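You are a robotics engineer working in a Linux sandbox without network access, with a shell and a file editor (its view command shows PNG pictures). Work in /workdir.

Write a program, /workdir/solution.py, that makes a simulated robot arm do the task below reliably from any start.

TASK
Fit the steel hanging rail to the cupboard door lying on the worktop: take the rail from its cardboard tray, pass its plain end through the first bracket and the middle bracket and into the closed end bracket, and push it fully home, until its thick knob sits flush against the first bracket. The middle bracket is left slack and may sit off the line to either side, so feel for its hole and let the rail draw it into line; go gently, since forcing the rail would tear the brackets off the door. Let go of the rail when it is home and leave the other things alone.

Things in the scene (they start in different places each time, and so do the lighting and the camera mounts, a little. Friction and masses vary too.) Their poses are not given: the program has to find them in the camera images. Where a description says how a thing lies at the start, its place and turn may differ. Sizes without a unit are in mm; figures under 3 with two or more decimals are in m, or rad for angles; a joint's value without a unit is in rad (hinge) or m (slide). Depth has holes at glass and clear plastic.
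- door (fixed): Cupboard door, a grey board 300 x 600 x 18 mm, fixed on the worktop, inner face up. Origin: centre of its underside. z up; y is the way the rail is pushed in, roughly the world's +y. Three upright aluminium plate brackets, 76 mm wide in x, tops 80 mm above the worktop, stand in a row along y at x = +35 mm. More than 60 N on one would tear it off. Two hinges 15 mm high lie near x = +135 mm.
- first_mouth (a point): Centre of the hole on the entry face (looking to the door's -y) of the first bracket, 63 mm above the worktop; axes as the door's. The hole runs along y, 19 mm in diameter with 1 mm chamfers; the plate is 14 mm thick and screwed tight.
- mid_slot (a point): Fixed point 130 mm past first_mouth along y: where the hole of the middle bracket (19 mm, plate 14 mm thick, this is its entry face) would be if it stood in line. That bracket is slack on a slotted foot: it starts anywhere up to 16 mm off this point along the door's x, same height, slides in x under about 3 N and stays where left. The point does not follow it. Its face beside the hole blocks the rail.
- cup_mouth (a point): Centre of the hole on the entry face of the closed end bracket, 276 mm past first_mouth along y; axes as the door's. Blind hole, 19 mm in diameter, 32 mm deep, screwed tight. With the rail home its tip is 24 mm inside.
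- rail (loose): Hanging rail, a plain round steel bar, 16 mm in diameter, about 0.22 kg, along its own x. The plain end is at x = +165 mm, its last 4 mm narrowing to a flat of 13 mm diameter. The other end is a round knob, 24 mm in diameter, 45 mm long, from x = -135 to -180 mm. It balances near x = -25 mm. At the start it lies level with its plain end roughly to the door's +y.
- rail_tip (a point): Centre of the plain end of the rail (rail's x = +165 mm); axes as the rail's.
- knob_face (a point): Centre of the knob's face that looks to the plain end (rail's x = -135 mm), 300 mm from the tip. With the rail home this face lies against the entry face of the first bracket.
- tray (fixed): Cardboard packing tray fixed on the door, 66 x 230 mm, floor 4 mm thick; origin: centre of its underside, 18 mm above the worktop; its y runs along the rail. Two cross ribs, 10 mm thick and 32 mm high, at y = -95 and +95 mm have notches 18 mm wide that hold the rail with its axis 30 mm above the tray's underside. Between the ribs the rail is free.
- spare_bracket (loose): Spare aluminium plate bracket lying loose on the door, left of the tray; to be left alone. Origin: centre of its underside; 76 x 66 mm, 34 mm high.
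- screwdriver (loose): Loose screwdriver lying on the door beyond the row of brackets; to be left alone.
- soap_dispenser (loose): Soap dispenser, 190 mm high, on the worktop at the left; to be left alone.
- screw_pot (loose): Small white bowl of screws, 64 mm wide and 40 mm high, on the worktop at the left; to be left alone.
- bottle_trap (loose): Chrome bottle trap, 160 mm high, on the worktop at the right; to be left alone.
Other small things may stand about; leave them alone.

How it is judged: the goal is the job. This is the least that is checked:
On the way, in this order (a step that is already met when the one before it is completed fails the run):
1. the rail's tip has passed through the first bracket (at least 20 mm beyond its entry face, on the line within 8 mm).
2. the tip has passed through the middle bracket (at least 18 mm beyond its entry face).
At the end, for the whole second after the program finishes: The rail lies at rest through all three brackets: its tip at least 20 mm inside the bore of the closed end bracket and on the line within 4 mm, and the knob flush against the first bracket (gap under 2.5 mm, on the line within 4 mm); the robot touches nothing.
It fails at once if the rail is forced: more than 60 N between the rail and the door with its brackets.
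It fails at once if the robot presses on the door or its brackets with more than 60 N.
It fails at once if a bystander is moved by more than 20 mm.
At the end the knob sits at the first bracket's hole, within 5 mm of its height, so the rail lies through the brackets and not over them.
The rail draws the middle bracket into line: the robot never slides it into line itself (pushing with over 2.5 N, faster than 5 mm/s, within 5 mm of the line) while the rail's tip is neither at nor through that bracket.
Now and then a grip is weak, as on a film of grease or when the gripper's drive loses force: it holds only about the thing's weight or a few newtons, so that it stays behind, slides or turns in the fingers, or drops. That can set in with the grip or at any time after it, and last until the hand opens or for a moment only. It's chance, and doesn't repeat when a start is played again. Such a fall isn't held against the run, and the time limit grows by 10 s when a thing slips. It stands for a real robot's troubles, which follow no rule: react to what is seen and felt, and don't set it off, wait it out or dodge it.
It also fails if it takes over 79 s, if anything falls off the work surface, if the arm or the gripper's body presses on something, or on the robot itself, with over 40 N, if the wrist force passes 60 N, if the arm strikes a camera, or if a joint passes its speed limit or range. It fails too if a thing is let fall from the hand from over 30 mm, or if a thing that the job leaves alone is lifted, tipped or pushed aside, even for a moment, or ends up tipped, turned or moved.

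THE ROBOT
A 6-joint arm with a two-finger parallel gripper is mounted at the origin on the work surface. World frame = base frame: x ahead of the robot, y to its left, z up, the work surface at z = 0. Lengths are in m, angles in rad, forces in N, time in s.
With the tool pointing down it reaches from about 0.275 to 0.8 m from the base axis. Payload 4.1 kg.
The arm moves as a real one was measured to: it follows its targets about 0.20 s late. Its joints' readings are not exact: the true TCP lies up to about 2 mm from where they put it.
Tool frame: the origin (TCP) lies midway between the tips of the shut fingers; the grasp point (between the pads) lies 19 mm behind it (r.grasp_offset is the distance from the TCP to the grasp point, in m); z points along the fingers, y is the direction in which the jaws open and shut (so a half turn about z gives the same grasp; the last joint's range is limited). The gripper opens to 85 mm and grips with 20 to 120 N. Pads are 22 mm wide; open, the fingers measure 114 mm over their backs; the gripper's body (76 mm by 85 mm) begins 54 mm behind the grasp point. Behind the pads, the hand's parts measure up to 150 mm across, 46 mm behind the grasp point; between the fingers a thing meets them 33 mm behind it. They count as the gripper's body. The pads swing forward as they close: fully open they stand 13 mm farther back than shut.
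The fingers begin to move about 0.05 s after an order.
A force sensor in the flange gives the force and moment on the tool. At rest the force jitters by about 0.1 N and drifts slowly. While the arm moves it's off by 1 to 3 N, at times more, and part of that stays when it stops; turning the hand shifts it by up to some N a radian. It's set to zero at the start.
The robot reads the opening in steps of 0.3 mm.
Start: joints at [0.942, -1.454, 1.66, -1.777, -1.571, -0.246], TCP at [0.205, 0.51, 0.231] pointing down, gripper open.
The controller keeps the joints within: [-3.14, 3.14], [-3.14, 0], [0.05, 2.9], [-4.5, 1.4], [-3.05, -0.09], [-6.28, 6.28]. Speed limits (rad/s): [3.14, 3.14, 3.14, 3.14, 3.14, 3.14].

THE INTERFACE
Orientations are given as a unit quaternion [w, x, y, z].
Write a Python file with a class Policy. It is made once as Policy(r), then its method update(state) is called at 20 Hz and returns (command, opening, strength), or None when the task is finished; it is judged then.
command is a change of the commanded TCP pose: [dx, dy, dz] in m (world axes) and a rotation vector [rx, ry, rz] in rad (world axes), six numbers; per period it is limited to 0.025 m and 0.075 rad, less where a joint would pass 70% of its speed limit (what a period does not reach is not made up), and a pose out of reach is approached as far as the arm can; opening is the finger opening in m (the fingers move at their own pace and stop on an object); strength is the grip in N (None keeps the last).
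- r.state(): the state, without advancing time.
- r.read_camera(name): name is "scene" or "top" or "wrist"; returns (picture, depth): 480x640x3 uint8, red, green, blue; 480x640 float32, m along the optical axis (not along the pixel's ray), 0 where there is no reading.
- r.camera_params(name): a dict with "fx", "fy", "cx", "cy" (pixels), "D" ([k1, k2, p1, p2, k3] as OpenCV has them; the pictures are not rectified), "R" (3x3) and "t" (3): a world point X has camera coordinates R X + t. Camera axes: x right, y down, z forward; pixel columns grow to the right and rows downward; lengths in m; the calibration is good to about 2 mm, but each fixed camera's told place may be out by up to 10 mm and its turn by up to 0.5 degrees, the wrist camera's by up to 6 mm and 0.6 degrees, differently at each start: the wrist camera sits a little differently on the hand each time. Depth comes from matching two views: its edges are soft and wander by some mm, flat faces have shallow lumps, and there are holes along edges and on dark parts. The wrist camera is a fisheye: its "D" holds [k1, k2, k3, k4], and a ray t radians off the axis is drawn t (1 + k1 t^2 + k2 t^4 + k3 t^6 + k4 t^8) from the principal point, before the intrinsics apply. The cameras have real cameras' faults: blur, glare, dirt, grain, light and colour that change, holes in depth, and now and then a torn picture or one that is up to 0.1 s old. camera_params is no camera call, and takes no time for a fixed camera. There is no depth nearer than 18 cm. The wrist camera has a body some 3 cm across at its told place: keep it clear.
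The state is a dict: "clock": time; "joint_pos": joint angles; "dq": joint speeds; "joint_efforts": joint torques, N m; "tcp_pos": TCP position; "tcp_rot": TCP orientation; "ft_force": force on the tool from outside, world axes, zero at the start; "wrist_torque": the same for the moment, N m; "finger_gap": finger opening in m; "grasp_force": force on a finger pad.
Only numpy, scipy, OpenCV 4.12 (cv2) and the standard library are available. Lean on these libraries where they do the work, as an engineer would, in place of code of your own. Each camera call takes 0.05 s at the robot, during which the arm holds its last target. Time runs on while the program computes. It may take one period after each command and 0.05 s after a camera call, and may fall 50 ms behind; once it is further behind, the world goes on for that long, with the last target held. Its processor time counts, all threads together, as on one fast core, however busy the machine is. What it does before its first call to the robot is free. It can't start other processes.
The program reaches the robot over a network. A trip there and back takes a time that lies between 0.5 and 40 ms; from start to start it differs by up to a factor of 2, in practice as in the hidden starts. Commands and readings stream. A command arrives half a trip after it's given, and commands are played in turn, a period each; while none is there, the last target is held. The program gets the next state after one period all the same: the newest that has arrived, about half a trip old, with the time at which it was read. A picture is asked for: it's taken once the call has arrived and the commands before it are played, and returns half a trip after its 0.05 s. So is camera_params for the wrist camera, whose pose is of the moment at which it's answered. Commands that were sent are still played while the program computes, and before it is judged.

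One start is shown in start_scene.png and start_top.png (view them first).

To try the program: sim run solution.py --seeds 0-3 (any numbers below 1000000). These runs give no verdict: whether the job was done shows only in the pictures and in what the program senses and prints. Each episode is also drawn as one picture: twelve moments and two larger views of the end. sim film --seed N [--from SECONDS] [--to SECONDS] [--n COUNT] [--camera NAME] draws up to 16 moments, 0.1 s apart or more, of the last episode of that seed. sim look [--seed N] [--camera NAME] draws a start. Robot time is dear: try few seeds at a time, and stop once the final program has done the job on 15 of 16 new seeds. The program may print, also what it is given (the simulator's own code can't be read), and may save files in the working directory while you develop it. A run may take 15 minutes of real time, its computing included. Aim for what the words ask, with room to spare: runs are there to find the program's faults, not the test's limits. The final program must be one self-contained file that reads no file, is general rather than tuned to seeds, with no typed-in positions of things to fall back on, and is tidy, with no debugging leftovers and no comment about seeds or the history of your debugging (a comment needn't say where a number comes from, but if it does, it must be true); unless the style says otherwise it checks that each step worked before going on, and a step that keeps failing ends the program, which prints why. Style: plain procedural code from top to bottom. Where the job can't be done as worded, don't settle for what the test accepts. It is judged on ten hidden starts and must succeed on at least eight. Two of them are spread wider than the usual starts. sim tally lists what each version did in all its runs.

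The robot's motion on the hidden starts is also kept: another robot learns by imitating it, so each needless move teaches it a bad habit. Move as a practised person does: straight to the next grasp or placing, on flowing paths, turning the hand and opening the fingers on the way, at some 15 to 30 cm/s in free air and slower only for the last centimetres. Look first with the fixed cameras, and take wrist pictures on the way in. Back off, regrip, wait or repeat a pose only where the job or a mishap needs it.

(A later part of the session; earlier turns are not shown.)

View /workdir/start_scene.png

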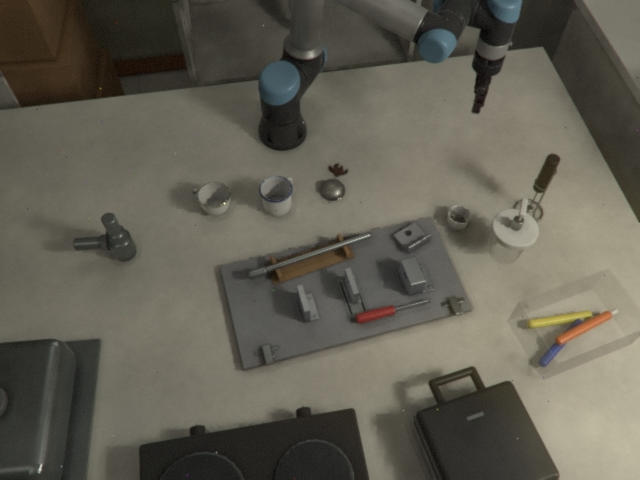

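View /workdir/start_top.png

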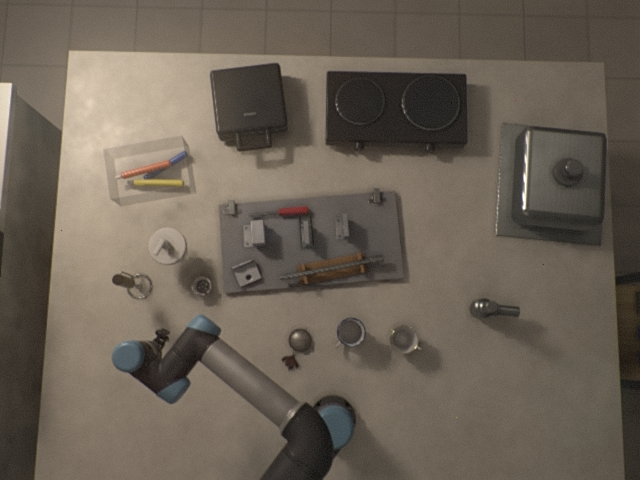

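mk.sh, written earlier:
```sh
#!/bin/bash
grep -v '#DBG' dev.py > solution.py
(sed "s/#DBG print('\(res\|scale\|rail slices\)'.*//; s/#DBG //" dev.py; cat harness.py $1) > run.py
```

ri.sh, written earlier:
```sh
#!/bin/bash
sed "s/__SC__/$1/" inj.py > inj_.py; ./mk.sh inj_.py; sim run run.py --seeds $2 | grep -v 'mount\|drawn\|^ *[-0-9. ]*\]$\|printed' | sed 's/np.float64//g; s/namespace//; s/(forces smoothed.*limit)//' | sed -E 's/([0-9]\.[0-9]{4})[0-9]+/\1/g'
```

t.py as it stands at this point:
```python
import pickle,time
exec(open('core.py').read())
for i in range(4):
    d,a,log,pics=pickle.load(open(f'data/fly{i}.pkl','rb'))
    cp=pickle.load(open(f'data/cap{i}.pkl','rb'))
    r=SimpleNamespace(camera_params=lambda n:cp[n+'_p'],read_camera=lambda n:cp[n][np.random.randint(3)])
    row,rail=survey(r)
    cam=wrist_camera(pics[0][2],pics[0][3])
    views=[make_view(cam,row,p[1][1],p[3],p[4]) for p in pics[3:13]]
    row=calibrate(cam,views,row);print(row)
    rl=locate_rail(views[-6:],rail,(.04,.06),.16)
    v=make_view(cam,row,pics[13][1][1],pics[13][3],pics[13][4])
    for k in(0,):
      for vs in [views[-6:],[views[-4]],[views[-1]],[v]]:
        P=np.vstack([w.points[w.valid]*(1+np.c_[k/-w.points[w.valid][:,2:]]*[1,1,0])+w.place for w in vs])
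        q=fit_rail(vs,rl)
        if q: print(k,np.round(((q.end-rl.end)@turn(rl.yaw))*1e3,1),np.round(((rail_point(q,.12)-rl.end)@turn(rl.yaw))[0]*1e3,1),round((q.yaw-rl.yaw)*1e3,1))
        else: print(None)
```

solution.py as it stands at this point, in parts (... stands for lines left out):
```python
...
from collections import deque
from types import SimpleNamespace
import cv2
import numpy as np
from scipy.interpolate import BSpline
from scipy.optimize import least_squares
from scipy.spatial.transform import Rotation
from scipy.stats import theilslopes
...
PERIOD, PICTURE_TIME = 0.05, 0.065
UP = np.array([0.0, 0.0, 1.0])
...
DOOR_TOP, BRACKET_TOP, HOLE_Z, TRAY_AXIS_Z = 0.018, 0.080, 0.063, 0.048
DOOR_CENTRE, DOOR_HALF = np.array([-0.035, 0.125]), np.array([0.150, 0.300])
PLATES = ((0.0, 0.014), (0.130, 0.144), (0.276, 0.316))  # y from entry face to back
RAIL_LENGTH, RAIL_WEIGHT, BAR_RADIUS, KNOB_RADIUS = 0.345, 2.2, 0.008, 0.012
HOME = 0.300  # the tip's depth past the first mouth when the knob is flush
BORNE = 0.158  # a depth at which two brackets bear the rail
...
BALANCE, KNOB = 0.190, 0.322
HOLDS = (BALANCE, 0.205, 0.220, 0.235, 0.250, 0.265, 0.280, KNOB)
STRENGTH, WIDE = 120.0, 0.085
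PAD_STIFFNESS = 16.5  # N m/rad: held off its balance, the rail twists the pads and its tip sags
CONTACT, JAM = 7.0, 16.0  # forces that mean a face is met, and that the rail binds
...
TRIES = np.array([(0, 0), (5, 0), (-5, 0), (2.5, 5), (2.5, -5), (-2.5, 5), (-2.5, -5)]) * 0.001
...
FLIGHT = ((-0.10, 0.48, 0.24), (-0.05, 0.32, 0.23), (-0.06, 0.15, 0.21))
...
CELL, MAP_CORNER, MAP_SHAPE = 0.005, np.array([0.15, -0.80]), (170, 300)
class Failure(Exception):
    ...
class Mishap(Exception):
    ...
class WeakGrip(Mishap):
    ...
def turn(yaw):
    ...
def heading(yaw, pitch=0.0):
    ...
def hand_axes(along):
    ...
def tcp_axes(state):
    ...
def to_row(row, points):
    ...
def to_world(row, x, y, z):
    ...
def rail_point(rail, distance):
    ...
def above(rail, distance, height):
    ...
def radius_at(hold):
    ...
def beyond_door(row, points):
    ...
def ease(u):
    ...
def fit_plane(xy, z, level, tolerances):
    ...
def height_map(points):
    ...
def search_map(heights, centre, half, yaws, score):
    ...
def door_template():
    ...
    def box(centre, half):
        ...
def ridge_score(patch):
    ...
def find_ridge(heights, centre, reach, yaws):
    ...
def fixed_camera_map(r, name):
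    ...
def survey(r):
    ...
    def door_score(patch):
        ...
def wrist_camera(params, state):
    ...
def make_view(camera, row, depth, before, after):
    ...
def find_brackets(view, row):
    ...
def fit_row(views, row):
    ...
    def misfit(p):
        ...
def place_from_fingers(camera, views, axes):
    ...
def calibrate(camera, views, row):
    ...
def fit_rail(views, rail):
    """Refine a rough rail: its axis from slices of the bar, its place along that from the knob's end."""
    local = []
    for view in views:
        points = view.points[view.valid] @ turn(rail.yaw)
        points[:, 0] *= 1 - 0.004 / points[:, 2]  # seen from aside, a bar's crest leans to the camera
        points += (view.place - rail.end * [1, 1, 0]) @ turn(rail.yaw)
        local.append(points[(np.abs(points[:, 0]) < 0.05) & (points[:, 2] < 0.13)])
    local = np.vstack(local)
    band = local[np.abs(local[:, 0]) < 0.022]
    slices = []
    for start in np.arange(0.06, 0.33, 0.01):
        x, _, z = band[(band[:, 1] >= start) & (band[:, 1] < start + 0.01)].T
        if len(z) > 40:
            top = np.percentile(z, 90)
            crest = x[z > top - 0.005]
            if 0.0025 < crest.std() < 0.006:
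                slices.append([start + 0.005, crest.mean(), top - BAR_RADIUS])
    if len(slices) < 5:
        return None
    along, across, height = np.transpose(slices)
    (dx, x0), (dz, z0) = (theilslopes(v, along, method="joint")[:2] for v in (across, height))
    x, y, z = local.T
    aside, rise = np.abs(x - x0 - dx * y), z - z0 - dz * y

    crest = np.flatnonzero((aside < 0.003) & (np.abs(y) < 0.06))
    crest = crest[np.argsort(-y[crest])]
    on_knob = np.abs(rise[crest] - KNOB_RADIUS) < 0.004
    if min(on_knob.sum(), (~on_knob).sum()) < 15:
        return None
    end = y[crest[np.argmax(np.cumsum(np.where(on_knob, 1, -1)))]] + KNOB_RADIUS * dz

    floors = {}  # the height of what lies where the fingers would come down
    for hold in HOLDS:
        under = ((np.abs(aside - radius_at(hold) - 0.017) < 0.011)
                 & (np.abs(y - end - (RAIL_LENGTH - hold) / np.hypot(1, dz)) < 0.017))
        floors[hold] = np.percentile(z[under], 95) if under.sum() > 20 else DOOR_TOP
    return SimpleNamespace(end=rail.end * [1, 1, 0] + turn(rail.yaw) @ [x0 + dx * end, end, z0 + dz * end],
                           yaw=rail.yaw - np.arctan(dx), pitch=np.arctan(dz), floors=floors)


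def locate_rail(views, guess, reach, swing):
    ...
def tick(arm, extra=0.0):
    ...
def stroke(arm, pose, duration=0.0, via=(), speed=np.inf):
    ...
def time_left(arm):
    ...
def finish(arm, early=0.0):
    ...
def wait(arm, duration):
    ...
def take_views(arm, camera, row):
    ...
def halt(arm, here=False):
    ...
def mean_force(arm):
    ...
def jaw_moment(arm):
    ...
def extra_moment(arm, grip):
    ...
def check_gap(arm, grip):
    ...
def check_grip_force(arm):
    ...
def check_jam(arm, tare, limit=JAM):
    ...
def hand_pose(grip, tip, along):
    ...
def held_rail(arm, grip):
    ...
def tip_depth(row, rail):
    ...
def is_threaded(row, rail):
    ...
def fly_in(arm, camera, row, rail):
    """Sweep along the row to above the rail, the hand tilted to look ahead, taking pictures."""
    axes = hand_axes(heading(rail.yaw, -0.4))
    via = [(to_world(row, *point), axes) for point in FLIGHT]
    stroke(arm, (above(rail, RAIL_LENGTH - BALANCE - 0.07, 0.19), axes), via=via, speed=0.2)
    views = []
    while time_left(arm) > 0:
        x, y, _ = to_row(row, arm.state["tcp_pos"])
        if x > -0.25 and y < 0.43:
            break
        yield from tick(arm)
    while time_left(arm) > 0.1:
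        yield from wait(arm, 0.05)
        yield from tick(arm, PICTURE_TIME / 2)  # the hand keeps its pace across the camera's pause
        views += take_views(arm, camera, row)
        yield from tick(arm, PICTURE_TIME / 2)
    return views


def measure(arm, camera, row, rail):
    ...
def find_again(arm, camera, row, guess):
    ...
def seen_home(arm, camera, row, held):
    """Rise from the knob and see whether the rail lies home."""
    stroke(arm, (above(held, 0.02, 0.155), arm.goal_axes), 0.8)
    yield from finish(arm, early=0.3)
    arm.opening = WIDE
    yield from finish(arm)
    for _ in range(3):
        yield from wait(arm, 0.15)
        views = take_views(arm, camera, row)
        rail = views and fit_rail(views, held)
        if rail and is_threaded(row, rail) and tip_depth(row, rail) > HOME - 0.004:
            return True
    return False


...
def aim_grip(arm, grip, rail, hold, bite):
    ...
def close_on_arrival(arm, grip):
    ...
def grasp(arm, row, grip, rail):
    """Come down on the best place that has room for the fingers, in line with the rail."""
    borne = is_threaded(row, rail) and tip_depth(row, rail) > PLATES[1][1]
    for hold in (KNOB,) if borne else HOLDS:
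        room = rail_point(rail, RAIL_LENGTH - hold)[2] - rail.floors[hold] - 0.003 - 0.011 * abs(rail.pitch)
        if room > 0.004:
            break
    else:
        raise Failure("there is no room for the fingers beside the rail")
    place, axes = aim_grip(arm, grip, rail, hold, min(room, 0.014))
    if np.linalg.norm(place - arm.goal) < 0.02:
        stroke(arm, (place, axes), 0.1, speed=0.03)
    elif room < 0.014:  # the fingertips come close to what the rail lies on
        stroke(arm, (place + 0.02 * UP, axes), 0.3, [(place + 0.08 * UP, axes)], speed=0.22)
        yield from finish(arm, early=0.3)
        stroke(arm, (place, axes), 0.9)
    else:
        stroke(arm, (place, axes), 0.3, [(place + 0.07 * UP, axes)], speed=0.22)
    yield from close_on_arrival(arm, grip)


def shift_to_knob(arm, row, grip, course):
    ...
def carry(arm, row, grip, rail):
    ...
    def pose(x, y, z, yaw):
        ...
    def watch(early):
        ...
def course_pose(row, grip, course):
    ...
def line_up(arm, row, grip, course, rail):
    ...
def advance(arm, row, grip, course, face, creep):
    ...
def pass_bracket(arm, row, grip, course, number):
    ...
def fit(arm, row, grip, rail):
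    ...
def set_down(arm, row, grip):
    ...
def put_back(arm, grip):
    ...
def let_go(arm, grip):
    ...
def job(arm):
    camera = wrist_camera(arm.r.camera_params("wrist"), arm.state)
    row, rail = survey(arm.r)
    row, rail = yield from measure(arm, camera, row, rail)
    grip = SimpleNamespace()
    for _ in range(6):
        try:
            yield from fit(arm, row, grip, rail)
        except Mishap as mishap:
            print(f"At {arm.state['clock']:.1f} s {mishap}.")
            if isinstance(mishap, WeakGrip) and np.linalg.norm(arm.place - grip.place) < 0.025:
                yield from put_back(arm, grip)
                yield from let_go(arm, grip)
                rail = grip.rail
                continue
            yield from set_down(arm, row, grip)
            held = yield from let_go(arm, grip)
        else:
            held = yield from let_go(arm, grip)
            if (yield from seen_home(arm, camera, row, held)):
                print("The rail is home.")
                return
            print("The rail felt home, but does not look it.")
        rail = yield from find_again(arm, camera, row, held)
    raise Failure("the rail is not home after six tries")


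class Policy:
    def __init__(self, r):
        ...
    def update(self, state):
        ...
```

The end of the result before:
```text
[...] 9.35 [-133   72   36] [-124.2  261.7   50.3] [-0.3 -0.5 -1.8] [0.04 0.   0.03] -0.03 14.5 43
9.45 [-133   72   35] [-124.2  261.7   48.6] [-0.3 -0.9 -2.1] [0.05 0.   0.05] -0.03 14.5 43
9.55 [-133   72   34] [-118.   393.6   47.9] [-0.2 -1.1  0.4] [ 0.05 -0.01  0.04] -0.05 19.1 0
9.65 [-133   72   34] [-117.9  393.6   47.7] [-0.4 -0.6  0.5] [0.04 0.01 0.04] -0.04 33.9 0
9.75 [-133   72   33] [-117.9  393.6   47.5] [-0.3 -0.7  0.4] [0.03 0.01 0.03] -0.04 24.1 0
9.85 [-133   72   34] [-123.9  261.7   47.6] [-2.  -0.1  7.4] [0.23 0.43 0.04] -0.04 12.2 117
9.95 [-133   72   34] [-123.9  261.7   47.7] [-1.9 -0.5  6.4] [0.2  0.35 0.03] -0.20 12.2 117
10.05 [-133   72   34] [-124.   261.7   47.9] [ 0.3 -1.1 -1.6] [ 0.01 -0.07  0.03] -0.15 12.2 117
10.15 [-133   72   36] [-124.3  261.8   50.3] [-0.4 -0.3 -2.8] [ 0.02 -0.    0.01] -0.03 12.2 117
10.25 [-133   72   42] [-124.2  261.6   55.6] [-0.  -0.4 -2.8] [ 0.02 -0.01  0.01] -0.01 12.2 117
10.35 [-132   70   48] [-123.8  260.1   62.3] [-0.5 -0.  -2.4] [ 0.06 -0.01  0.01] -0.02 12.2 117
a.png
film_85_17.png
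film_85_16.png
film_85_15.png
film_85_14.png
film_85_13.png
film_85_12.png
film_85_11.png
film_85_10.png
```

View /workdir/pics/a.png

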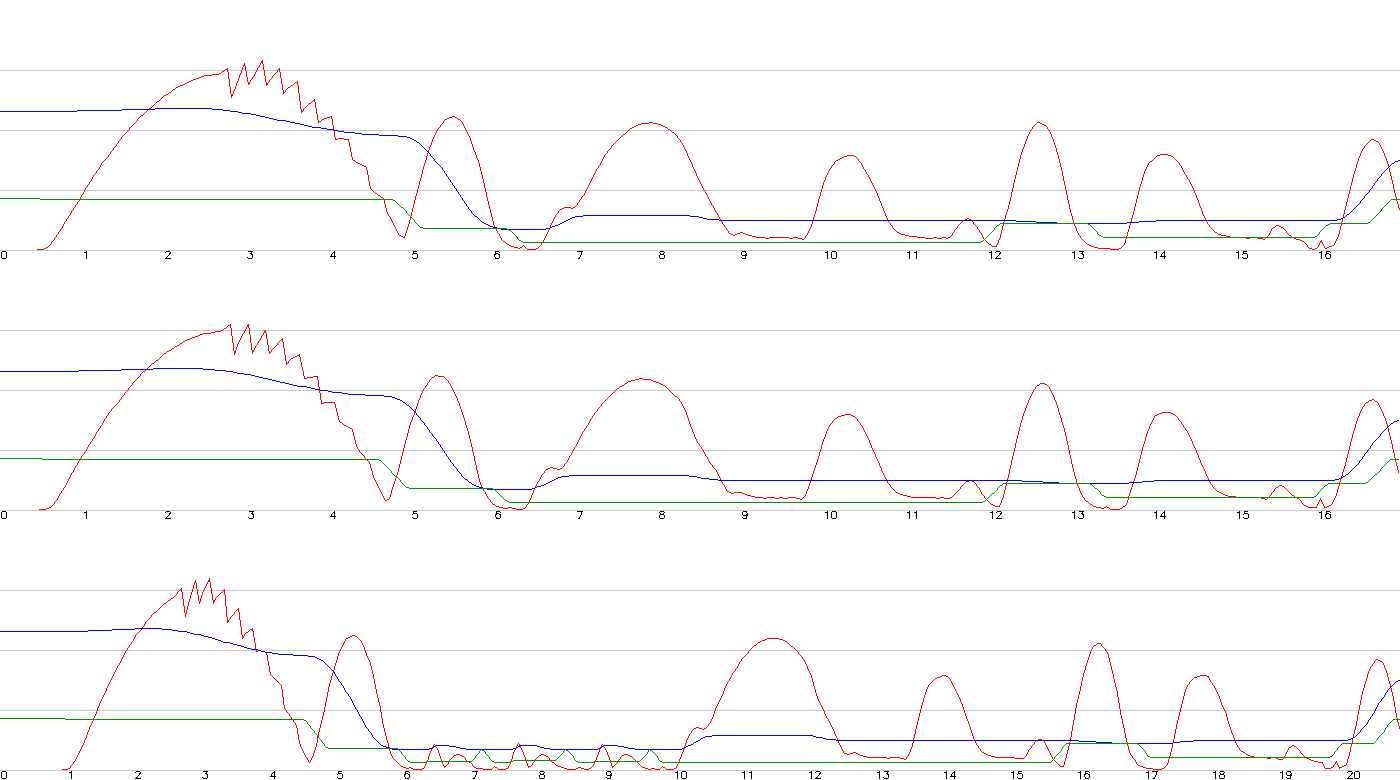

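```bash
cd /workdir; python3 - <<'E'
s=open('dev.py').read()
def rep(a,b):
    global s
    assert a in s,a
    s=s.replace(a,b)
rep("        points += (view.place - rail.end","        points[:, 1] *= 1 + 0.002 / points[:, 2]  # and a far end's soft edge trails away from it\n        points += (view.place - rail.end")
rep("> HOME - 0.004:","> HOME - 0.003:")
rep("for _ in range(6):","for _ in range(8):");rep("after six tries","after eight tries")
rep("via=via, speed=0.2)","via=via, speed=0.19)")
open('dev.py','w').write(s)
E
SC="{14911:('y<190',.02,.25),48108:('y<100',.02,.25),32492:('y<0',.02,.25),47167:('y>60 and x>-20',.02,.25),18570:('y>215 and x>-20',.028,.25),46036:('y<140',.0165,.04),4298:('y<-12',.02,.25),'err':{44988:'row.slack-=.005',51245:'row.origin[0]+=.0055'}}"
./ri.sh "$SC" 10-17 | grep -v 'True t=\|row (\|final\|key'; ./ri.sh "$SC" 20 | grep -v 'True t=\|row (\|final\|key'
```

```text
seed 10: ran (24.58 s, 0.19 s of it while the program computed)
  peaks : {'wrist_N': 12.05, 'joint_speed': 0.27}
    grasp t=5.0 [-0.1111 -0.1215  0.0475] yaw 0.081 pitch -0.0000
    hold 0.19 room 0.0211
    INJECT ('y<190', 0.02, 0.25) 7.59
    At 7.7 s the grip has lost its force.
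    again [-0.0793 -0.1749  0.0573] 0.1042 0.0003 0.1681 False -0.0066
    grasp t=9.7 [-0.0794 -0.175   0.0573] yaw 0.104 pitch 0.0004
    hold 0.19 room 0.0317
    At 11.9 s the grip has lost its force.
    grasp t=12.6 [-0.0794 -0.175   0.0573] yaw 0.104 pitch 0.0004
    hold 0.19 room 0.0317
     face 0.300 False t=22.1 depth 0.2992 M 0.290 [0. 0.]
    The rail is home.
seed 11: ran (24.63 s, 0.19 s of it while the program computed)
  peaks : {'wrist_N': 13.0, 'joint_speed': 0.21}
    grasp t=5.0 [-0.1476 -0.0563  0.0479] yaw -0.089 pitch -0.0009
    hold 0.19 room 0.0216
    INJECT ('y<100', 0.02, 0.25) 8.43
    At 8.5 s the grip has lost its force.
    again [-0.0269  -0.2865  0.0255] 0.1284 -0.0008 0.0555 False -0.0070
    grasp t=10.8 [-0.0269 -0.2866  0.0256] yaw 0.128 pitch -0.0008
    hold 0.235 room 0.0040
     face 0.300 False t=22.2 depth 0.3027 M 0.290 [0. 0.]
    The rail is home.
seed 12: ran (23.66 s, 0.35 s of it while the program computed)
  peaks : {'wrist_N': 10.37, 'joint_speed': 0.21}
    grasp t=4.7 [-0.1392 -0.0825  0.0474] yaw -0.043 pitch -0.0006
    hold 0.19 room 0.0207
    INJECT ('y<0', 0.02, 0.25) 8.47
    At 8.6 s the grip has lost its force.
    again [ 0.0109 -0.3644  0.0108] 0.1033 0.0752 -0.0222 False -0.0017
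    grasp t=10.6 [ 0.011  -0.3644  0.0108] yaw 0.103 pitch 0.0752
    hold 0.19 room 0.0179
     face 0.300 False t=21.2 depth 0.3013 M 0.290 [0. 0.]
    The rail is home.
seed 13: ran (24.42 s, 0.19 s of it while the program computed)
  peaks : {'wrist_N': 12.88, 'joint_speed': 0.2}
    grasp t=5.1 [-0.1458 -0.092   0.0476] yaw -0.111 pitch -0.0003
    hold 0.19 room 0.0213
    INJECT ('y>60 and x>-20', 0.02, 0.25) 10.78
    At 10.9 s the rail is not between the fingers as it should be.
    again [ 0.0041 -0.2570  0.0107] 0.0180 0.1930 0.0815 True -0.0012
    grasp t=12.9 [ 0.0041 -0.257   0.0107] yaw 0.018 pitch 0.1931
    hold 0.19 room 0.0168
     face 0.300 False t=22.0 depth 0.3020 M 0.290 [0. 0.]
    The rail is home.
seed 14: ran (24.1 s, 0.15 s of it while the program computed)
  peaks : {'wrist_N': 11.13, 'joint_speed': 0.21}
    grasp t=5.0 [-0.1268 -0.1317  0.0474] yaw 0.045 pitch 0.0005
    hold 0.19 room 0.0212
    INJECT ('y>215 and x>-20', 0.028, 0.25) 14.46
    At 14.6 s the grip has lost its force.
    again [ 0.0007 -0.0930  0.0609] 0.0088 0.0001 0.2519 True -0.0012
    grasp t=16.8 [ 0.0008 -0.093   0.0609] yaw 0.009 pitch 0.0002
    hold 0.322 room 0.0393
     face 0.300 False t=21.6 depth 0.3048 M 0.290 [0. 0.]
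    The rail is home.
seed 15: ran (25.0 s, 0.15 s of it while the program computed)
  peaks : {'wrist_N': 12.65, 'joint_speed': 0.24}
    grasp t=4.6 [-0.1292 -0.1177  0.0474] yaw -0.037 pitch -0.0001
    hold 0.19 room 0.0211
    INJECT ('y<140', 0.0165, 0.04) 7.47
    At 7.6 s the grip has lost its force.
    again [-0.0406 -0.2618  0.0254] 0.1218 -0.0006 0.0805 False 0.0056
    grasp t=11.0 [-0.0406 -0.2619  0.0254] yaw 0.122 pitch -0.0006
    hold 0.25 room 0.0040
     face 0.300 False t=22.5 depth 0.3017 M 0.290 [0. 0.]
    The rail is home.
seed 16: ran (19.7 s, 0.18 s of it while the program computed)
  peaks : {'wrist_N': 16.41, 'joint_speed': 0.19}
    ERR row.slack-=.005
    grasp t=4.8 [-0.1343 -0.0852  0.0475] yaw -0.103 pitch -0.0004
    hold 0.19 room 0.0214
     face 0.130 False t=11.4 depth 0.1305 M -0.036 [0. 0.]
     face 0.300 False t=17.2 depth 0.2988 M 0.290 [0. 0.]
    The rail is home.
seed 17: ran (21.86 s, 0.16 s of it while the program computed)
  peaks : {'wrist_N': 18.32, 'joint_speed': 0.19}
    ERR row.origin[0]+=.0055
    grasp t=4.2 [-0.1238 -0.0835  0.0477] yaw 0.028 pitch -0.0004
    hold 0.19 room 0.0213
     face 0.000 False t=8.9 depth 0.0005 M 0.002 [0. 0.]
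     face 0.000 False t=9.9 depth 0.0003 M 0.002 [0.    0.005]
     face 0.000 False t=10.9 depth 0.0005 M 0.002 [ 0.    -0.005]
     face 0.000 False t=11.8 depth 0.0003 M 0.002 [0.005  0.0025]
     face 0.300 False t=19.4 depth 0.2986 M 0.290 [-0.005   0.0025]
    The rail is home.
8 run
seed 20: ran (23.92 s, 0.16 s of it while the program computed)
  peaks : {'wrist_N': 11.82, 'joint_speed': 0.2}
    grasp t=5.2 [-0.1291 -0.1094  0.0473] yaw -0.031 pitch -0.0003
    hold 0.19 room 0.0212
    INJECT ('y<-12', 0.02, 0.25) 8.95
    At 9.1 s the grip has lost its force.
    again [ 0.0203 -0.3692  0.0104 ] 0.0834 0.0747 -0.0264 False 0.0084
    grasp t=11.1 [ 0.0203 -0.3693  0.0105] yaw 0.083 pitch 0.0747
    hold 0.19 room 0.0176
     face 0.300 False t=21.5 depth 0.2987 M 0.290 [0. 0.]
    The rail is home.
1 run
```

```bash
cd /workdir; cat > tall.py <<'E'
import pickle,glob
exec(open('dev.py').read())
for i in range(6):
    d=pickle.load(open(f'data/cap{i}.pkl','rb'));out=[]
    p=d['scene_p'];dep=np.median([x[1] for x in d['scene']],0);v,u=np.nonzero(dep)
    W=(np.c_[(u-p['cx'])/p['fx'],(v-p['cy'])/p['fy'],np.ones(len(u))]*dep[v,u][:,None]-p['t'])@p['R']
    for name,m in(('whisk',(W[:,0]>.3)&(W[:,0]<.45)&(W[:,1]>.57)&(W[:,1]<.8)),('soap',(W[:,0]>.45)&(W[:,0]<.62)&(W[:,1]>.42)&(W[:,1]<.75))):
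        P=W[m&(W[:,2]>.12)]
        if len(P):out.append((name,np.round(np.percentile(P,[2,50,98],axis=0).T,2).tolist()))
    print(i,out)
E
python3 tall.py
```

```text
0 [('whisk', [[0.4, 0.43, 0.44], [0.63, 0.65, 0.67], [0.12, 0.2, 0.25]]), ('soap', [[0.48, 0.54, 0.58], [0.46, 0.51, 0.57], [0.12, 0.14, 0.19]])]
1 [('whisk', [[0.41, 0.43, 0.44], [0.63, 0.64, 0.67], [0.12, 0.17, 0.22]]), ('soap', [[0.57, 0.6, 0.62], [0.58, 0.61, 0.65], [0.12, 0.13, 0.17]])]
2 [('whisk', [[0.4, 0.43, 0.44], [0.64, 0.65, 0.68], [0.12, 0.19, 0.23]]), ('soap', [[0.53, 0.57, 0.61], [0.52, 0.56, 0.61], [0.12, 0.12, 0.17]])]
3 [('whisk', [[0.4, 0.43, 0.44], [0.63, 0.64, 0.66], [0.12, 0.17, 0.22]]), ('soap', [[0.58, 0.61, 0.62], [0.48, 0.5, 0.53], [0.12, 0.14, 0.17]])]
4 [('whisk', [[0.39, 0.42, 0.43], [0.63, 0.64, 0.67], [0.13, 0.18, 0.24]]), ('soap', [[0.5, 0.56, 0.6], [0.47, 0.52, 0.57], [0.12, 0.13, 0.17]])]
5 [('whisk', [[0.39, 0.42, 0.43], [0.63, 0.64, 0.66], [0.12, 0.19, 0.23]]), ('soap', [[0.55, 0.6, 0.62], [0.5, 0.55, 0.6], [0.12, 0.13, 0.17]])]
```

```bash
cd /workdir; sed -i 's/rail.floors\[hold\] - 0.003 - 0.011/rail.floors[hold] - 0.002 - 0.011/' dev.py; ./mk.sh; cat solution.py; awk 'length>112' solution.py | wc -l
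```

```text
"""Fit the hanging rail to the cupboard door.

The rail is carried at its balance point, which keeps the hand over the door and within reach,
and fed through the first two brackets. The hand then slides back to the knob, draws the middle
bracket into line with the rail and pushes it home.

The fixed cameras give a rough layout, the wrist camera measures it on the way in, and the
force sensor watches every contact. The steps are generators that yield one command a period;
job() at the end lists them in order. Units are m, rad, N and s.
"""
from collections import deque
from types import SimpleNamespace

import cv2
import numpy as np
from scipy.interpolate import BSpline
from scipy.optimize import least_squares
from scipy.spatial.transform import Rotation
from scipy.stats import theilslopes

cv2.setNumThreads(1)

PERIOD, PICTURE_TIME = 0.05, 0.065
UP = np.array([0.0, 0.0, 1.0])

# The row frame has the door's axes and stands on the worktop below the first bracket's mouth.
DOOR_TOP, BRACKET_TOP, HOLE_Z, TRAY_AXIS_Z = 0.018, 0.080, 0.063, 0.048
DOOR_CENTRE, DOOR_HALF = np.array([-0.035, 0.125]), np.array([0.150, 0.300])
PLATES = ((0.0, 0.014), (0.130, 0.144), (0.276, 0.316))  # y from entry face to back
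RAIL_LENGTH, RAIL_WEIGHT, BAR_RADIUS, KNOB_RADIUS = 0.345, 2.2, 0.008, 0.012
HOME = 0.300  # the tip's depth past the first mouth when the knob is flush
BORNE = 0.158  # a depth at which two brackets bear the rail

# Places to hold the rail, as distances from its tip, best first.
BALANCE, KNOB = 0.190, 0.322
HOLDS = (BALANCE, 0.205, 0.220, 0.235, 0.250, 0.265, 0.280, KNOB)
STRENGTH, WIDE = 120.0, 0.085
PAD_STIFFNESS = 16.5  # N m/rad: held off its balance, the rail twists the pads and its tip sags
CONTACT, JAM = 7.0, 16.0  # forces that mean a face is met, and that the rail binds

# Where the tip is tried about a hole's expected centre, first along the less certain axis:
# up at the first bracket, across at the others.
TRIES = np.array([(0, 0), (5, 0), (-5, 0), (2.5, 5), (2.5, -5), (-2.5, 5), (-2.5, -5)]) * 0.001

# The flight in is drawn towards these points of the row frame.
FLIGHT = ((-0.10, 0.48, 0.24), (-0.05, 0.32, 0.23), (-0.06, 0.15, 0.21))

# Height maps cover the worktop in front of the robot.
CELL, MAP_CORNER, MAP_SHAPE = 0.005, np.array([0.15, -0.80]), (170, 300)


class Failure(Exception):
    """Ends the job; the text says why."""


class Mishap(Exception):
    """Calls for letting go of the rail, looking and taking it anew."""


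class WeakGrip(Mishap):
    """The fingers no longer press as ordered."""


# ---------------------------------------------------------------- geometry

def turn(yaw):
    return Rotation.from_euler("z", yaw).as_matrix()


def heading(yaw, pitch=0.0):
    """Unit vector along the world's +y, turned by yaw and raised by pitch."""
    return np.array([-np.sin(yaw) * np.cos(pitch), np.cos(yaw) * np.cos(pitch), np.sin(pitch)])


def hand_axes(along):
    """Hand pointing down, its x (the camera's side) along a rail and its jaws level."""
    across = np.cross(along, UP)
    across /= np.linalg.norm(across)
    return Rotation.from_matrix(np.column_stack([along, across, np.cross(along, across)]))


def tcp_axes(state):
    return Rotation.from_quat(np.roll(state["tcp_rot"], -1))


def to_row(row, points):
    return (points - row.origin) @ turn(row.yaw)


def to_world(row, x, y, z):
    return row.origin + turn(row.yaw) @ [x, y, z]


def rail_point(rail, distance):
    """Point of the rail's axis at a distance from the knob's outer end."""
    return rail.end + heading(rail.yaw, rail.pitch) * distance


def above(rail, distance, height):
    return rail_point(rail, distance) * [1, 1, 0] + height * UP


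def radius_at(hold):
    return KNOB_RADIUS if hold == KNOB else BAR_RADIUS


def beyond_door(row, points):
    """How far points lie outside the door's outline; negative over the door."""
    return (np.abs(to_row(row, points)[..., :2] - DOOR_CENTRE) - DOOR_HALF).max(axis=-1)


def ease(u):
    u = np.clip(u, 0.0, 1.0)
    return u * u * (3 - 2 * u)


def fit_plane(xy, z, level, tolerances):
    """Slopes and offset of the plane that most points near the given level lie on."""
    terms = np.column_stack([xy, np.ones(len(xy))])
    plane = np.array([0.0, 0.0, level])
    for tolerance in tolerances:
        near = np.abs(z - terms @ plane) < tolerance
        plane = np.linalg.lstsq(terms[near], z[near], rcond=None)[0]
    return plane


# ---------------------------------------------------------------- height maps

def height_map(points):
    cells = np.floor((points[:, :2] - MAP_CORNER) / CELL).astype(int)
    inside = ((cells >= 0) & (cells < MAP_SHAPE)).all(axis=1)
    index = np.ravel_multi_index(cells[inside].T, MAP_SHAPE)
    total, count = (
        cv2.GaussianBlur(np.bincount(index, w, np.prod(MAP_SHAPE)).reshape(MAP_SHAPE), (0, 0), 0.6)
        for w in (np.clip(points[inside, 2], -0.01, 0.1), np.ones(len(index))))
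    return (total / (count + 1e-6)).astype(np.float32)


def search_map(heights, centre, half, yaws, score):
    """Best (score, place, yaw) over turned patches of the map, of half sizes in cells."""
    i, j = (centre[:2] - MAP_CORNER) / CELL - 0.5
    best = (-np.inf, centre, 0.0)
    for yaw in yaws:
        c, s = np.cos(yaw), np.sin(yaw)
        warp = np.array([[c, s, j - c * half[1] - s * half[0]], [-s, c, i + s * half[1] - c * half[0]]])
        scores = score(cv2.warpAffine(heights, warp, (2 * half[1] + 1, 2 * half[0] + 1),
                                      flags=cv2.INTER_LINEAR | cv2.WARP_INVERSE_MAP))
        _, value, _, peak = cv2.minMaxLoc(scores)
        if value > best[0]:
            offset = (peak[::-1] - (np.array(scores.shape) - 1) / 2) * CELL
            best = (value, np.append(centre[:2], 0) + turn(yaw)[:, :2] @ offset, yaw)
    return best


def door_template():
    """Heights of the door with its brackets, about the door's centre."""
    x, y = np.mgrid[-36:37, -66:67] * CELL + DOOR_CENTRE[:, None, None]

    def box(centre, half):
        return (np.clip((half[0] - np.abs(x - centre[0])) / CELL + 0.5, 0, 1)
                * np.clip((half[1] - np.abs(y - centre[1])) / CELL + 0.5, 0, 1))

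    heights = DOOR_TOP * box(DOOR_CENTRE, DOOR_HALF)
    for front, back in PLATES:
        heights += (BRACKET_TOP - DOOR_TOP) * box((0, (front + back) / 2), (0.038, (back - front) / 2))
    return cv2.GaussianBlur(heights, (0, 0), 1).astype(np.float32)


def ridge_score(patch):
    """Mean rise above both flanks, over one rail's length."""
    rise = np.minimum(patch - np.roll(patch, 5, axis=0), patch - np.roll(patch, -5, axis=0))
    return cv2.blur(np.clip(rise, -0.005, 0.02), (round(RAIL_LENGTH / CELL), 1))[6:-6, 35:-35]


def find_ridge(heights, centre, reach, yaws):
    """Rough rail whose middle lies within reach (across, along) of centre, or None."""
    half = (round(reach[0] / CELL) + 6, round(reach[1] / CELL) + 35)
    score, middle, yaw = search_map(heights, centre, half, yaws, ridge_score)
    if score < 0.008:
        return None
    return SimpleNamespace(end=middle - heading(yaw) * RAIL_LENGTH / 2, yaw=yaw, pitch=0.0)


# ---------------------------------------------------------------- fixed cameras

def fixed_camera_map(r, name):
    """Height map from two depth pictures, slid along the rays to put the worktop at zero."""
    camera = r.camera_params(name)
    depths = np.stack([r.read_camera(name)[1] for _ in range(2)])
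    count = (depths > 0).sum(axis=0)
    v, u = np.nonzero(count)
    rays = np.column_stack([(u - camera["cx"]) / camera["fx"], (v - camera["cy"]) / camera["fy"],
                            np.ones(len(u))]) @ camera["R"]
    points = rays * (depths.sum(axis=0)[v, u] / count[v, u])[:, None] - camera["t"] @ camera["R"]
    cells = (points[:, :2] - MAP_CORNER) / CELL
    inside = ((cells > 0) & (cells < MAP_SHAPE)).all(axis=1)
    points, rays = points[inside], rays[inside]
    some = points[::7]
    plane = fit_plane(some[:, :2], some[:, 2], np.percentile(some[:, 2], 35), (0.02, 0.012, 0.008, 0.008))
    return height_map(points - rays * ((points[:, :2] @ plane[:2] + plane[2]) / rays[:, 2])[:, None])


def survey(r):
    """Row of brackets and rail, to a centimetre or two, from the fixed cameras."""
    template = door_template()

    def door_score(patch):
        return cv2.matchTemplate(patch, template, cv2.TM_CCOEFF_NORMED)

    middle = MAP_CORNER + np.array(MAP_SHAPE) * CELL / 2
    for _ in range(3):
        found = []
        for name in ("top", "scene"):
            heights = fixed_camera_map(r, name)
            _, centre, yaw = search_map(heights, middle, (80, 140), np.arange(-0.6, 0.61, 0.05), door_score)
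            score, centre, yaw = search_map(heights, centre, (40, 70), yaw + np.arange(-4, 5) * 0.01, door_score)
            rail = find_ridge(heights, centre, (0.14, 0.2), yaw + np.arange(-0.4, 0.41, 0.02))
            if score > 0.55 and rail:
                found.append([*(centre - turn(yaw)[:, :2] @ DOOR_CENTRE), yaw, *rail.end, rail.yaw])
        if found and np.ptp(found, axis=0)[[0, 1, 4, 5]].max() < 0.08:
            mean = np.mean(found, axis=0)
            return (SimpleNamespace(origin=mean[:3], yaw=mean[3], slack=0.0),
                    SimpleNamespace(end=mean[4:7], yaw=mean[7], pitch=0.0))
    raise Failure("the fixed cameras do not show the door and the rail")


# ---------------------------------------------------------------- wrist camera

def wrist_camera(params, state):
    """The camera's told mount in the tool frame, with the ray of every second pixel."""
    to_tool = tcp_axes(state).as_matrix().T
    matrix = np.array([[params["fx"], 0, params["cx"]], [0, params["fy"], params["cy"]], [0, 0, 1]])
    v, u = np.mgrid[0:480:2, 0:640:2].astype(float)
    flat = cv2.fisheye.undistortPoints(np.dstack([u, v]), matrix, params["D"])
    return SimpleNamespace(matrix=matrix, distortion=params["D"], rays=np.dstack([flat, np.ones_like(u)]),
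                           axes=to_tool @ params["R"].T,
                           place=to_tool @ (-params["t"] @ params["R"] - state["tcp_pos"]))


def make_view(camera, row, depth, before, after):
    """Points of one depth picture about the camera, levelled on the door and the worktop."""
    velocity = (after["tcp_pos"] - before["tcp_pos"]) / max(after["clock"] - before["clock"], PERIOD)
    tool = tcp_axes(before).as_matrix()
    place = after["tcp_pos"] - velocity * PERIOD + tool @ camera.place
    smooth = cv2.medianBlur(depth, 5)[::2, ::2]
    points = (camera.rays * smooth[..., None]) @ (tool @ camera.axes).T
    some = points[::3, ::3][smooth[::3, ::3] > 0]
    outside = beyond_door(row, some + place)
    clear = (np.abs(outside) > 0.03) & (outside < 0.15)
    if clear.sum() < 500:
        return None
    z = some[clear, 2] - DOOR_TOP * (outside[clear] < 0)
    plane = fit_plane(some[clear, :2], z, np.percentile(z, 30), (0.005, 0.003, 0.0015, 0.001))
    if abs(plane[2] + place[2]) > 0.03 or np.abs(plane[:2]).max() > 0.03:
        return None
    level = Rotation.from_rotvec([-plane[1], plane[0], 0]).as_matrix()
    blind = cv2.morphologyEx((smooth == 0).astype(np.uint8), cv2.MORPH_OPEN, np.ones((11, 11)))
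    blind = cv2.dilate(blind, np.ones((9, 9)))  # the fingers, with their soft edges
    blind[:len(blind) // 2] = 0
    view = SimpleNamespace(points=points @ level.T, valid=(smooth > 0) & (blind == 0), blind=blind,
                           holes=depth == 0, tool=tool,
                           tilt=tool.T @ [-plane[1], plane[0], 0], velocity=velocity * [1, 1, 0],
                           place=np.append(place[:2], -plane[2]))
    view.brackets = find_brackets(view, row)
    return view


def find_brackets(view, row):
    """(number, centre about the camera) of each bracket whose top is wholly in view."""
    local = to_row(row, view.points + view.place)
    tops = (view.valid & (np.abs(local[..., 2] - BRACKET_TOP) < 0.006)).astype(np.uint8)
    tops = cv2.morphologyEx(tops, cv2.MORPH_OPEN, np.ones((3, 3)))
    blind = cv2.dilate(view.blind, np.ones((3, 3)), borderValue=1) > 0
    count, labels, stats, _ = cv2.connectedComponentsWithStats(tops)
    found = []
    for label in range(1, count):
        if stats[label, cv2.CC_STAT_AREA] < 200 or blind[labels == label].any():
            continue
        low, high = np.percentile(local[labels == label][:, :2], [2, 98], axis=0)
        centre, size = (low + high) / 2, (high - low) / 0.96
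        for number, (front, back) in enumerate(PLATES):
            if (np.abs(centre - [0, (front + back) / 2]).max() < 0.06
                    and np.abs(size - [0.074, back - front]).max() < 0.005):
                eye = to_row(row, view.place)
                lean = 0.002 * (centre[0] - eye[0]) / (eye[2] - BRACKET_TOP)  # depth wears the far edge away
                found.append((number, to_world(row, centre[0] + lean, centre[1], BRACKET_TOP) - view.place))
    return found


def fit_row(views, row):
    """Row's pose and slack, the camera's twist and each picture's age, from all sightings."""
    sightings = [(k, number, seen) for k, view in enumerate(views) for number, seen in view.brackets]
    if {number for _, number, _ in sightings} != {0, 1, 2}:
        return None
    index, number, seen = map(np.array, zip(*sightings))
    places, velocities = np.array([v.place for v in views]), np.array([v.velocity for v in views])
    along = np.mean(PLATES, axis=1)[number]

    def misfit(p):
        x, y, yaw, slack, twist = p[:5]
        points = places[index] - velocities[index] * p[5:][index, None] + seen @ turn(twist).T
        local = (points - [x, y, 0]) @ turn(yaw)
        return np.concatenate([(local[:, 0] - slack * (number == 1)) / 0.0005,
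                               (local[:, 1] - along) / 0.001, p[5:] / 0.01, [twist / 0.006]])

    best = least_squares(misfit, np.r_[row.origin[:2], row.yaw, np.zeros(2 + len(views))], x_scale=0.01)
    best = least_squares(misfit, best.x, loss="cauchy", f_scale=1.5, x_scale=0.01, max_nfev=25)
    if np.median(np.abs(best.fun)) > 2 or abs(best.x[3]) > 0.022:
        return None
    x, y, yaw, slack, twist = best.x[:5]
    return SimpleNamespace(origin=np.array([x, y, 0]), yaw=yaw, slack=slack), twist, best.x[5:]


def place_from_fingers(camera, views, axes):
    """The camera's place on the hand, from the outline that the open fingers leave in depth."""
    holes = np.mean([view.holes for view in views], axis=0, dtype=np.float32)
    x, y = np.arange(-0.015, 0.030, 0.00025), np.arange(-0.065, 0.065, 0.00025)
    grid = np.dstack([*np.meshgrid(x, y, indexing="ij"), np.full((len(x), len(y)), -0.013)])
    rays = (grid - camera.place) @ axes
    pixels = cv2.fisheye.distortPoints(rays[..., :2] / rays[..., 2:], camera.matrix, camera.distortion)
    finger = cv2.remap(holes, pixels.astype(np.float32), None, cv2.INTER_LINEAR) > 0.6
    finger = cv2.morphologyEx(finger.astype(np.uint8), cv2.MORPH_OPEN, np.ones((17, 17)))
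    corners = []
    for side in (-1, 1):
< truncated lines 325-571 >
...))
    distance = RAIL_LENGTH - BALANCE
    for _ in range(12):
        place = above(guess, distance, 0.27)
        if np.linalg.norm(place - arm.goal) > 0.04:
            rise = (np.append(arm.goal[:2], place[2]), arm.goal_axes)
            stroke(arm, (place, hand_axes(heading(guess.yaw))), 0.3, [rise], speed=0.25)
            yield from finish(arm, early=0.4)
            arm.opening = WIDE
            yield from finish(arm)
        yield from wait(arm, 0.2)
        views = take_views(arm, camera, row)
        rail = locate_rail(views, guess, (0.2, 0.15), 0.7)
        if rail and earlier and np.linalg.norm(rail.end - guess.end) < 0.004:
            break
        shift = 0.0 if rail else next(shifts, None)
        if shift is None:
            raise Failure("the rail is nowhere to be seen")
        earlier, guess, distance = views if rail else [], rail or guess, RAIL_LENGTH - BALANCE + shift
    else:
        raise Failure("the rail does not lie still")
    views += earlier
    rail = fit_rail(views, rail) or rail
    past_middle = tip_depth(row, rail) - np.mean(PLATES[1])
    middles = [view.place + seen for view in views for number, seen in view.brackets if number == 1]
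    if is_threaded(row, rail) and past_middle > 0:
        middles = [rail_point(rail, RAIL_LENGTH - past_middle)]
    if middles:
        row.slack = to_row(row, np.mean(middles, axis=0))[0]
    return rail


def seen_home(arm, camera, row, held):
    """Rise from the knob and see whether the rail lies home."""
    stroke(arm, (above(held, 0.02, 0.155), arm.goal_axes), 0.8)
    yield from finish(arm, early=0.3)
    arm.opening = WIDE
    yield from finish(arm)
    for _ in range(3):
        yield from wait(arm, 0.15)
        views = take_views(arm, camera, row)
        rail = views and fit_rail(views, held)
        if rail and is_threaded(row, rail) and tip_depth(row, rail) > HOME - 0.003:
            return True
    return False


# ---------------------------------------------------------------- steps: taking hold

def aim_grip(arm, grip, rail, hold, bite):
    """Set the grip up for a place on the rail; returns the hand's pose for it."""
    grip.rail, grip.hold, grip.bite, grip.moment, grip.closed = rail, hold, bite, 0.0, False
    grip.place, grip.axes = hand_pose(grip, rail_point(rail, RAIL_LENGTH), heading(rail.yaw, rail.pitch))
    grip.tare_force = mean_force(arm)
    arm.opening = 2 * radius_at(hold) + 0.02
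    return grip.place, grip.axes


def close_on_arrival(arm, grip):
    deadline = arm.time + time_left(arm) + 1.5
    while np.linalg.norm(arm.state["tcp_pos"] - grip.place) > 0.002:
        if np.linalg.norm(arm.state["ft_force"] - grip.tare_force) > 10 or arm.time > deadline:
            halt(arm, here=True)
            raise Mishap("the fingers did not get round the rail")
        yield from tick(arm)
    arm.opening, grip.closed = 0.0, True
    yield from wait(arm, 0.1)
    grip.tare_force, grip.tare_moment = arm.state["ft_force"], jaw_moment(arm)
    yield from wait(arm, 0.2)
    check_gap(arm, grip)
    grip.moment = RAIL_WEIGHT * (grip.hold - BALANCE)


def grasp(arm, row, grip, rail):
    """Come down on the best place that has room for the fingers, in line with the rail."""
    borne = is_threaded(row, rail) and tip_depth(row, rail) > PLATES[1][1]
    for hold in (KNOB,) if borne else HOLDS:
        room = rail_point(rail, RAIL_LENGTH - hold)[2] - rail.floors[hold] - 0.002 - 0.011 * abs(rail.pitch)
        if room > 0.004:
            break
    else:
        raise Failure("there is no room for the fingers beside the rail")
    place, axes = aim_grip(arm, grip, rail, hold, min(room, 0.014))
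    if np.linalg.norm(place - arm.goal) < 0.02:
        stroke(arm, (place, axes), 0.1, speed=0.03)
    elif room < 0.014:  # the fingertips come close to what the rail lies on
        stroke(arm, (place + 0.02 * UP, axes), 0.3, [(place + 0.08 * UP, axes)], speed=0.22)
        yield from finish(arm, early=0.3)
        stroke(arm, (place, axes), 0.9)
    else:
        stroke(arm, (place, axes), 0.3, [(place + 0.07 * UP, axes)], speed=0.22)
    yield from close_on_arrival(arm, grip)


def shift_to_knob(arm, row, grip, course):
    """Feed the rail on until two brackets bear it, then slide the open hand back to the knob."""
    course.depth = max(course.depth, BORNE)
    stroke(arm, course_pose(row, grip, course), 0.4)
    for _ in range(10):
        yield from tick(arm)
        check_gap(arm, grip)
        check_jam(arm, course.tare)
    rail = held_rail(arm, grip)
    # Let go, the rail tips back by the play in the two holes.
    rail.end, rail.pitch = rail.end - 0.005 * UP, rail.pitch + 0.02
    rail.floors = {KNOB: DOOR_TOP}
    pose = aim_grip(arm, grip, rail, KNOB, 0.014)
    yield from wait(arm, 0.1)
    stroke(arm, pose, 0.9)
    yield from close_on_arrival(arm, grip)
    course.speed, course.tare = 0.0, grip.tare_force
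    stroke(arm, course_pose(row, grip, course), 0.4)


# ---------------------------------------------------------------- steps: moving the rail

def carry(arm, row, grip, rail):
    """Lift the rail and draw its tip back round the first bracket; returns the tip's depth.

    The rail is turned on the way, so that the knob keeps to the row's line, clear of what
    stands beside the door.
    """
    middle, level = rail_point(rail, RAIL_LENGTH - grip.hold), heading(rail.yaw)
    x, y, z = to_row(row, rail_point(rail, RAIL_LENGTH))
    height = max(0.072 if x < -0.05 or y < -0.005 else 0.105, z + 0.012, rail.end[2] + 0.012)
    way = [(0.6 * x - 0.026, 0.6 * y, height, 0.13), (-0.066, 0.0, height, 0.13),
           (-0.058, -0.028, height, 0.13)] if y > -0.005 else []
    way += [(0.0, -0.022, HOLE_Z, 0.0), (0.0, -0.009, HOLE_Z, 0.0)]

    def pose(x, y, z, yaw):
        return hand_pose(grip, to_world(row, x, y, z), heading(row.yaw + yaw))

    def watch(early):
        while time_left(arm) > early:
            yield from tick(arm)
            check_gap(arm, grip)
            check_grip_force(arm)
            check_jam(arm, grip.tare_force, JAM if extras else 2 * JAM)
            held = held_rail(arm, grip)
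            if extras or (held.end[2] > rail.end[2] + 0.007 and rail_point(held, RAIL_LENGTH)[2] > z + 0.007):
                extras.append(extra_moment(arm, grip))  # steady, while the rail hangs free
                if abs(extras[-1]) > 0.15:
                    raise Mishap("the rail has turned in the fingers or drags on something")

    extras = []
    stroke(arm, hand_pose(grip, [*middle[:2], height] + level * grip.hold, level), 0.25, speed=0.13)
    yield from watch(0.25)
    stroke(arm, pose(*way[-1]), 0.6, [pose(*point) for point in way[:-1]], speed=0.2)
    yield from watch(0.6)
    grip.moment += np.median(extras or [0.0])
    stroke(arm, pose(*way[-1]), 0.4)
    yield from watch(0.05)
    return way[-1][1]


def course_pose(row, grip, course):
    """Hand pose for the course's depth, with the rail pivoting in the first hole.

    The tip swings over to the middle bracket's hole and, once through, draws that bracket
    back: a little past the line, to make up for the play in the holes and the pads.
    """
    out, back, ready = ease((course.depth - np.array([0.012, BORNE, 0.238])) / [0.1, 0.075, 0.028])
    aim = row.slack * out * (1 - back) - np.clip(row.slack, -0.004, 0.004) * back * (1 - ready)
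    along = turn(row.yaw) @ [aim / PLATES[1][0] + course.swing[0], 1, course.swing[1]]
    along /= np.linalg.norm(along)
    pivot = to_world(row, course.give[0], 0.007, HOLE_Z + course.give[1])
    return hand_pose(grip, pivot + along * (course.depth - 0.007), along)


def line_up(arm, row, grip, course, rail):
    """Bring a rail that already lies in the first hole back onto its course."""
    course.depth = min(tip_depth(row, rail), HOME - 0.003)
    for face, _ in PLATES:
        if abs(course.depth - face) < 0.006:
            course.depth = face - 0.007
    if abs(row.slack) > 0.002 and course.depth < PLATES[2][0]:
        course.depth = min(course.depth, 0.235)  # the middle bracket has yet to be drawn in
    stroke(arm, course_pose(row, grip, course), 0.3, speed=0.06)
    while time_left(arm) > 0:
        yield from tick(arm)
        check_jam(arm, course.tare, 2 * JAM)


def advance(arm, row, grip, course, face, creep):
    """Feed the rail on, creeping at the given face. True once past it, False if stopped by it."""
    while True:
        yield from tick(arm)
        depth = tip_depth(row, held_rail(arm, grip))
        check_gap(arm, grip)
        if depth > BORNE:  # here a weak grip can safely be renewed
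            check_grip_force(arm)
        across, ahead, up = (arm.state["ft_force"] - course.tare) @ turn(row.yaw)
        if -ahead > CONTACT and depth > face - 0.007:
            halt(arm, here=True)
            return False
        check_jam(arm, course.tare)
        if depth > face + 0.006:
            return True
        sideways = np.array([across, up])
        course.give += 2e-5 * (sideways - np.clip(sideways, -4, 4))
        to_go = max(face - 0.004 - course.depth, 0)
        course.speed = min(course.speed + 0.6 * PERIOD, np.sqrt(creep ** 2 + 0.6 * to_go), 0.16)
        course.depth += min(course.speed * PERIOD, max(to_go, creep * PERIOD))
        if course.depth > face + 0.025:
            raise Failure("the arm cannot follow the rail's line")
        if to_go > 0.03:
            course.swing *= 0.85
        arm.goal, arm.goal_axes = course_pose(row, grip, course)


def pass_bracket(arm, row, grip, course, number):
    """Feed the tip into a bracket; if it meets the face, feel round for the hole."""
    face = PLATES[number][0]
    if course.depth > face:
        return
    for attempt, offset in enumerate(TRIES if number else TRIES[:, ::-1]):
        if attempt:
            course.give, course.swing = (course.give, offset / face) if number else (offset.copy(), course.swing)
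            stroke(arm, course_pose(row, grip, course), 0.25)
            yield from finish(arm)
        if (yield from advance(arm, row, grip, course, face, 0.02)):
            if number < 2 and extra_moment(arm, grip) > 0.6:
                raise Mishap("the fingers slide along the rail")
            if number == 1:
                row.slack, course.swing[0] = row.slack + offset[0], 0.0
            return
        course.depth, course.speed = tip_depth(row, held_rail(arm, grip)) - 0.005, 0.0
        stroke(arm, course_pose(row, grip, course), 0.2)
        yield from finish(arm)
    raise Mishap(f"the tip does not find the hole of bracket {number + 1}")


def fit(arm, row, grip, rail):
    """Take the rail from wherever it lies through the brackets and push it home."""
    yield from grasp(arm, row, grip, rail)
    course = SimpleNamespace(depth=0.0, speed=0.0, swing=np.zeros(2), give=np.zeros(2), tare=grip.tare_force)
    if is_threaded(row, rail):
        yield from line_up(arm, row, grip, course, rail)
    else:
        course.depth = yield from carry(arm, row, grip, rail)
        course.tare = mean_force(arm)
    yield from pass_bracket(arm, row, grip, course, 0)
    yield from pass_bracket(arm, row, grip, course, 1)
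    if grip.hold != KNOB:
        yield from shift_to_knob(arm, row, grip, course)
    yield from pass_bracket(arm, row, grip, course, 2)
    if (yield from advance(arm, row, grip, course, HOME, 0.012)):
        raise Mishap("the knob did not meet the first bracket")


def set_down(arm, row, grip):
    """If the rail is still held, lower it until it is borne by something else."""
    halt(arm)
    yield from wait(arm, 0.2)
    rail = held_rail(arm, grip)
    depth = tip_depth(row, rail) if is_threaded(row, rail) else 0.0
    if not grip.closed or depth > BORNE - 0.005:
        return
    lowest = 0.005 + (DOOR_TOP if beyond_door(row, arm.goal) < 0.03 else 0)
    if np.linalg.norm((arm.goal - grip.place)[:2]) < 0.06:
        lowest = max(lowest, grip.place[2])
    if depth > 0.005:  # tilted further, the rail would wedge in the hole
        tilt = np.sqrt(max(0.17 ** 2 - (rail.yaw - row.yaw) ** 2, 0))
        lowest = max(lowest, HOLE_Z - grip.bite - tilt * (grip.hold - depth))
    while arm.goal[2] > lowest:
        if (arm.state["finger_gap"] < 0.008 or arm.state["grasp_force"] < 0.5
                or (arm.state["ft_force"] - grip.tare_force)[2] > 3):
            halt(arm, here=True)
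            return
        if arm.opening == 0 and abs(extra_moment(arm, grip)) > grip.moment + 0.15:
            arm.opening = arm.state["finger_gap"] + 0.003  # one end is down: let the rail pivot
        arm.goal = arm.goal - 0.03 * PERIOD * UP
        yield from tick(arm)
    yield from wait(arm, 0.15)


def put_back(arm, grip):
    """Undo the short move made since the fingers closed."""
    halt(arm)
    stroke(arm, (grip.place, grip.axes), 0.1, speed=0.03)
    while time_left(arm) > 0:
        yield from tick(arm)
        if np.linalg.norm(arm.state["ft_force"] - grip.tare_force) > CONTACT:
            halt(arm, here=True)
    yield from wait(arm, 0.1)


def let_go(arm, grip):
    """Open round the rail; returns where it was held."""
    held = held_rail(arm, grip)
    arm.opening = 2 * radius_at(grip.hold) + 0.02
    yield from wait(arm, 0.15)
    return held


def job(arm):
    camera = wrist_camera(arm.r.camera_params("wrist"), arm.state)
    row, rail = survey(arm.r)
    row, rail = yield from measure(arm, camera, row, rail)
    grip = SimpleNamespace()
    for _ in range(8):
        try:
            yield from fit(arm, row, grip, rail)
        except Mishap as mishap:
            print(f"At {arm.state['clock']:.1f} s {mishap}.")
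            if isinstance(mishap, WeakGrip) and np.linalg.norm(arm.place - grip.place) < 0.025:
                yield from put_back(arm, grip)
                yield from let_go(arm, grip)
                rail = grip.rail
                continue
            yield from set_down(arm, row, grip)
            held = yield from let_go(arm, grip)
        else:
            held = yield from let_go(arm, grip)
            if (yield from seen_home(arm, camera, row, held)):
                print("The rail is home.")
                return
            print("The rail felt home, but does not look it.")
        rail = yield from find_again(arm, camera, row, held)
    raise Failure("the rail is not home after eight tries")


class Policy:
    def __init__(self, r):
        state = r.state()
        place, axes = np.array(state["tcp_pos"]), tcp_axes(state)
        self.arm = SimpleNamespace(r=r, state=state, states=deque([state], maxlen=5), time=0.0,
                                   strokes=[], place=place, axes=axes, goal=place, goal_axes=axes,
                                   opening=WIDE)
        self.steps = job(self.arm)

    def update(self, state):
        self.arm.state = state
        self.arm.states.append(state)
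        try:
            return next(self.steps, None)
        except Failure as failure:
            print(f"Giving up: {failure}.")
            return None
2
```

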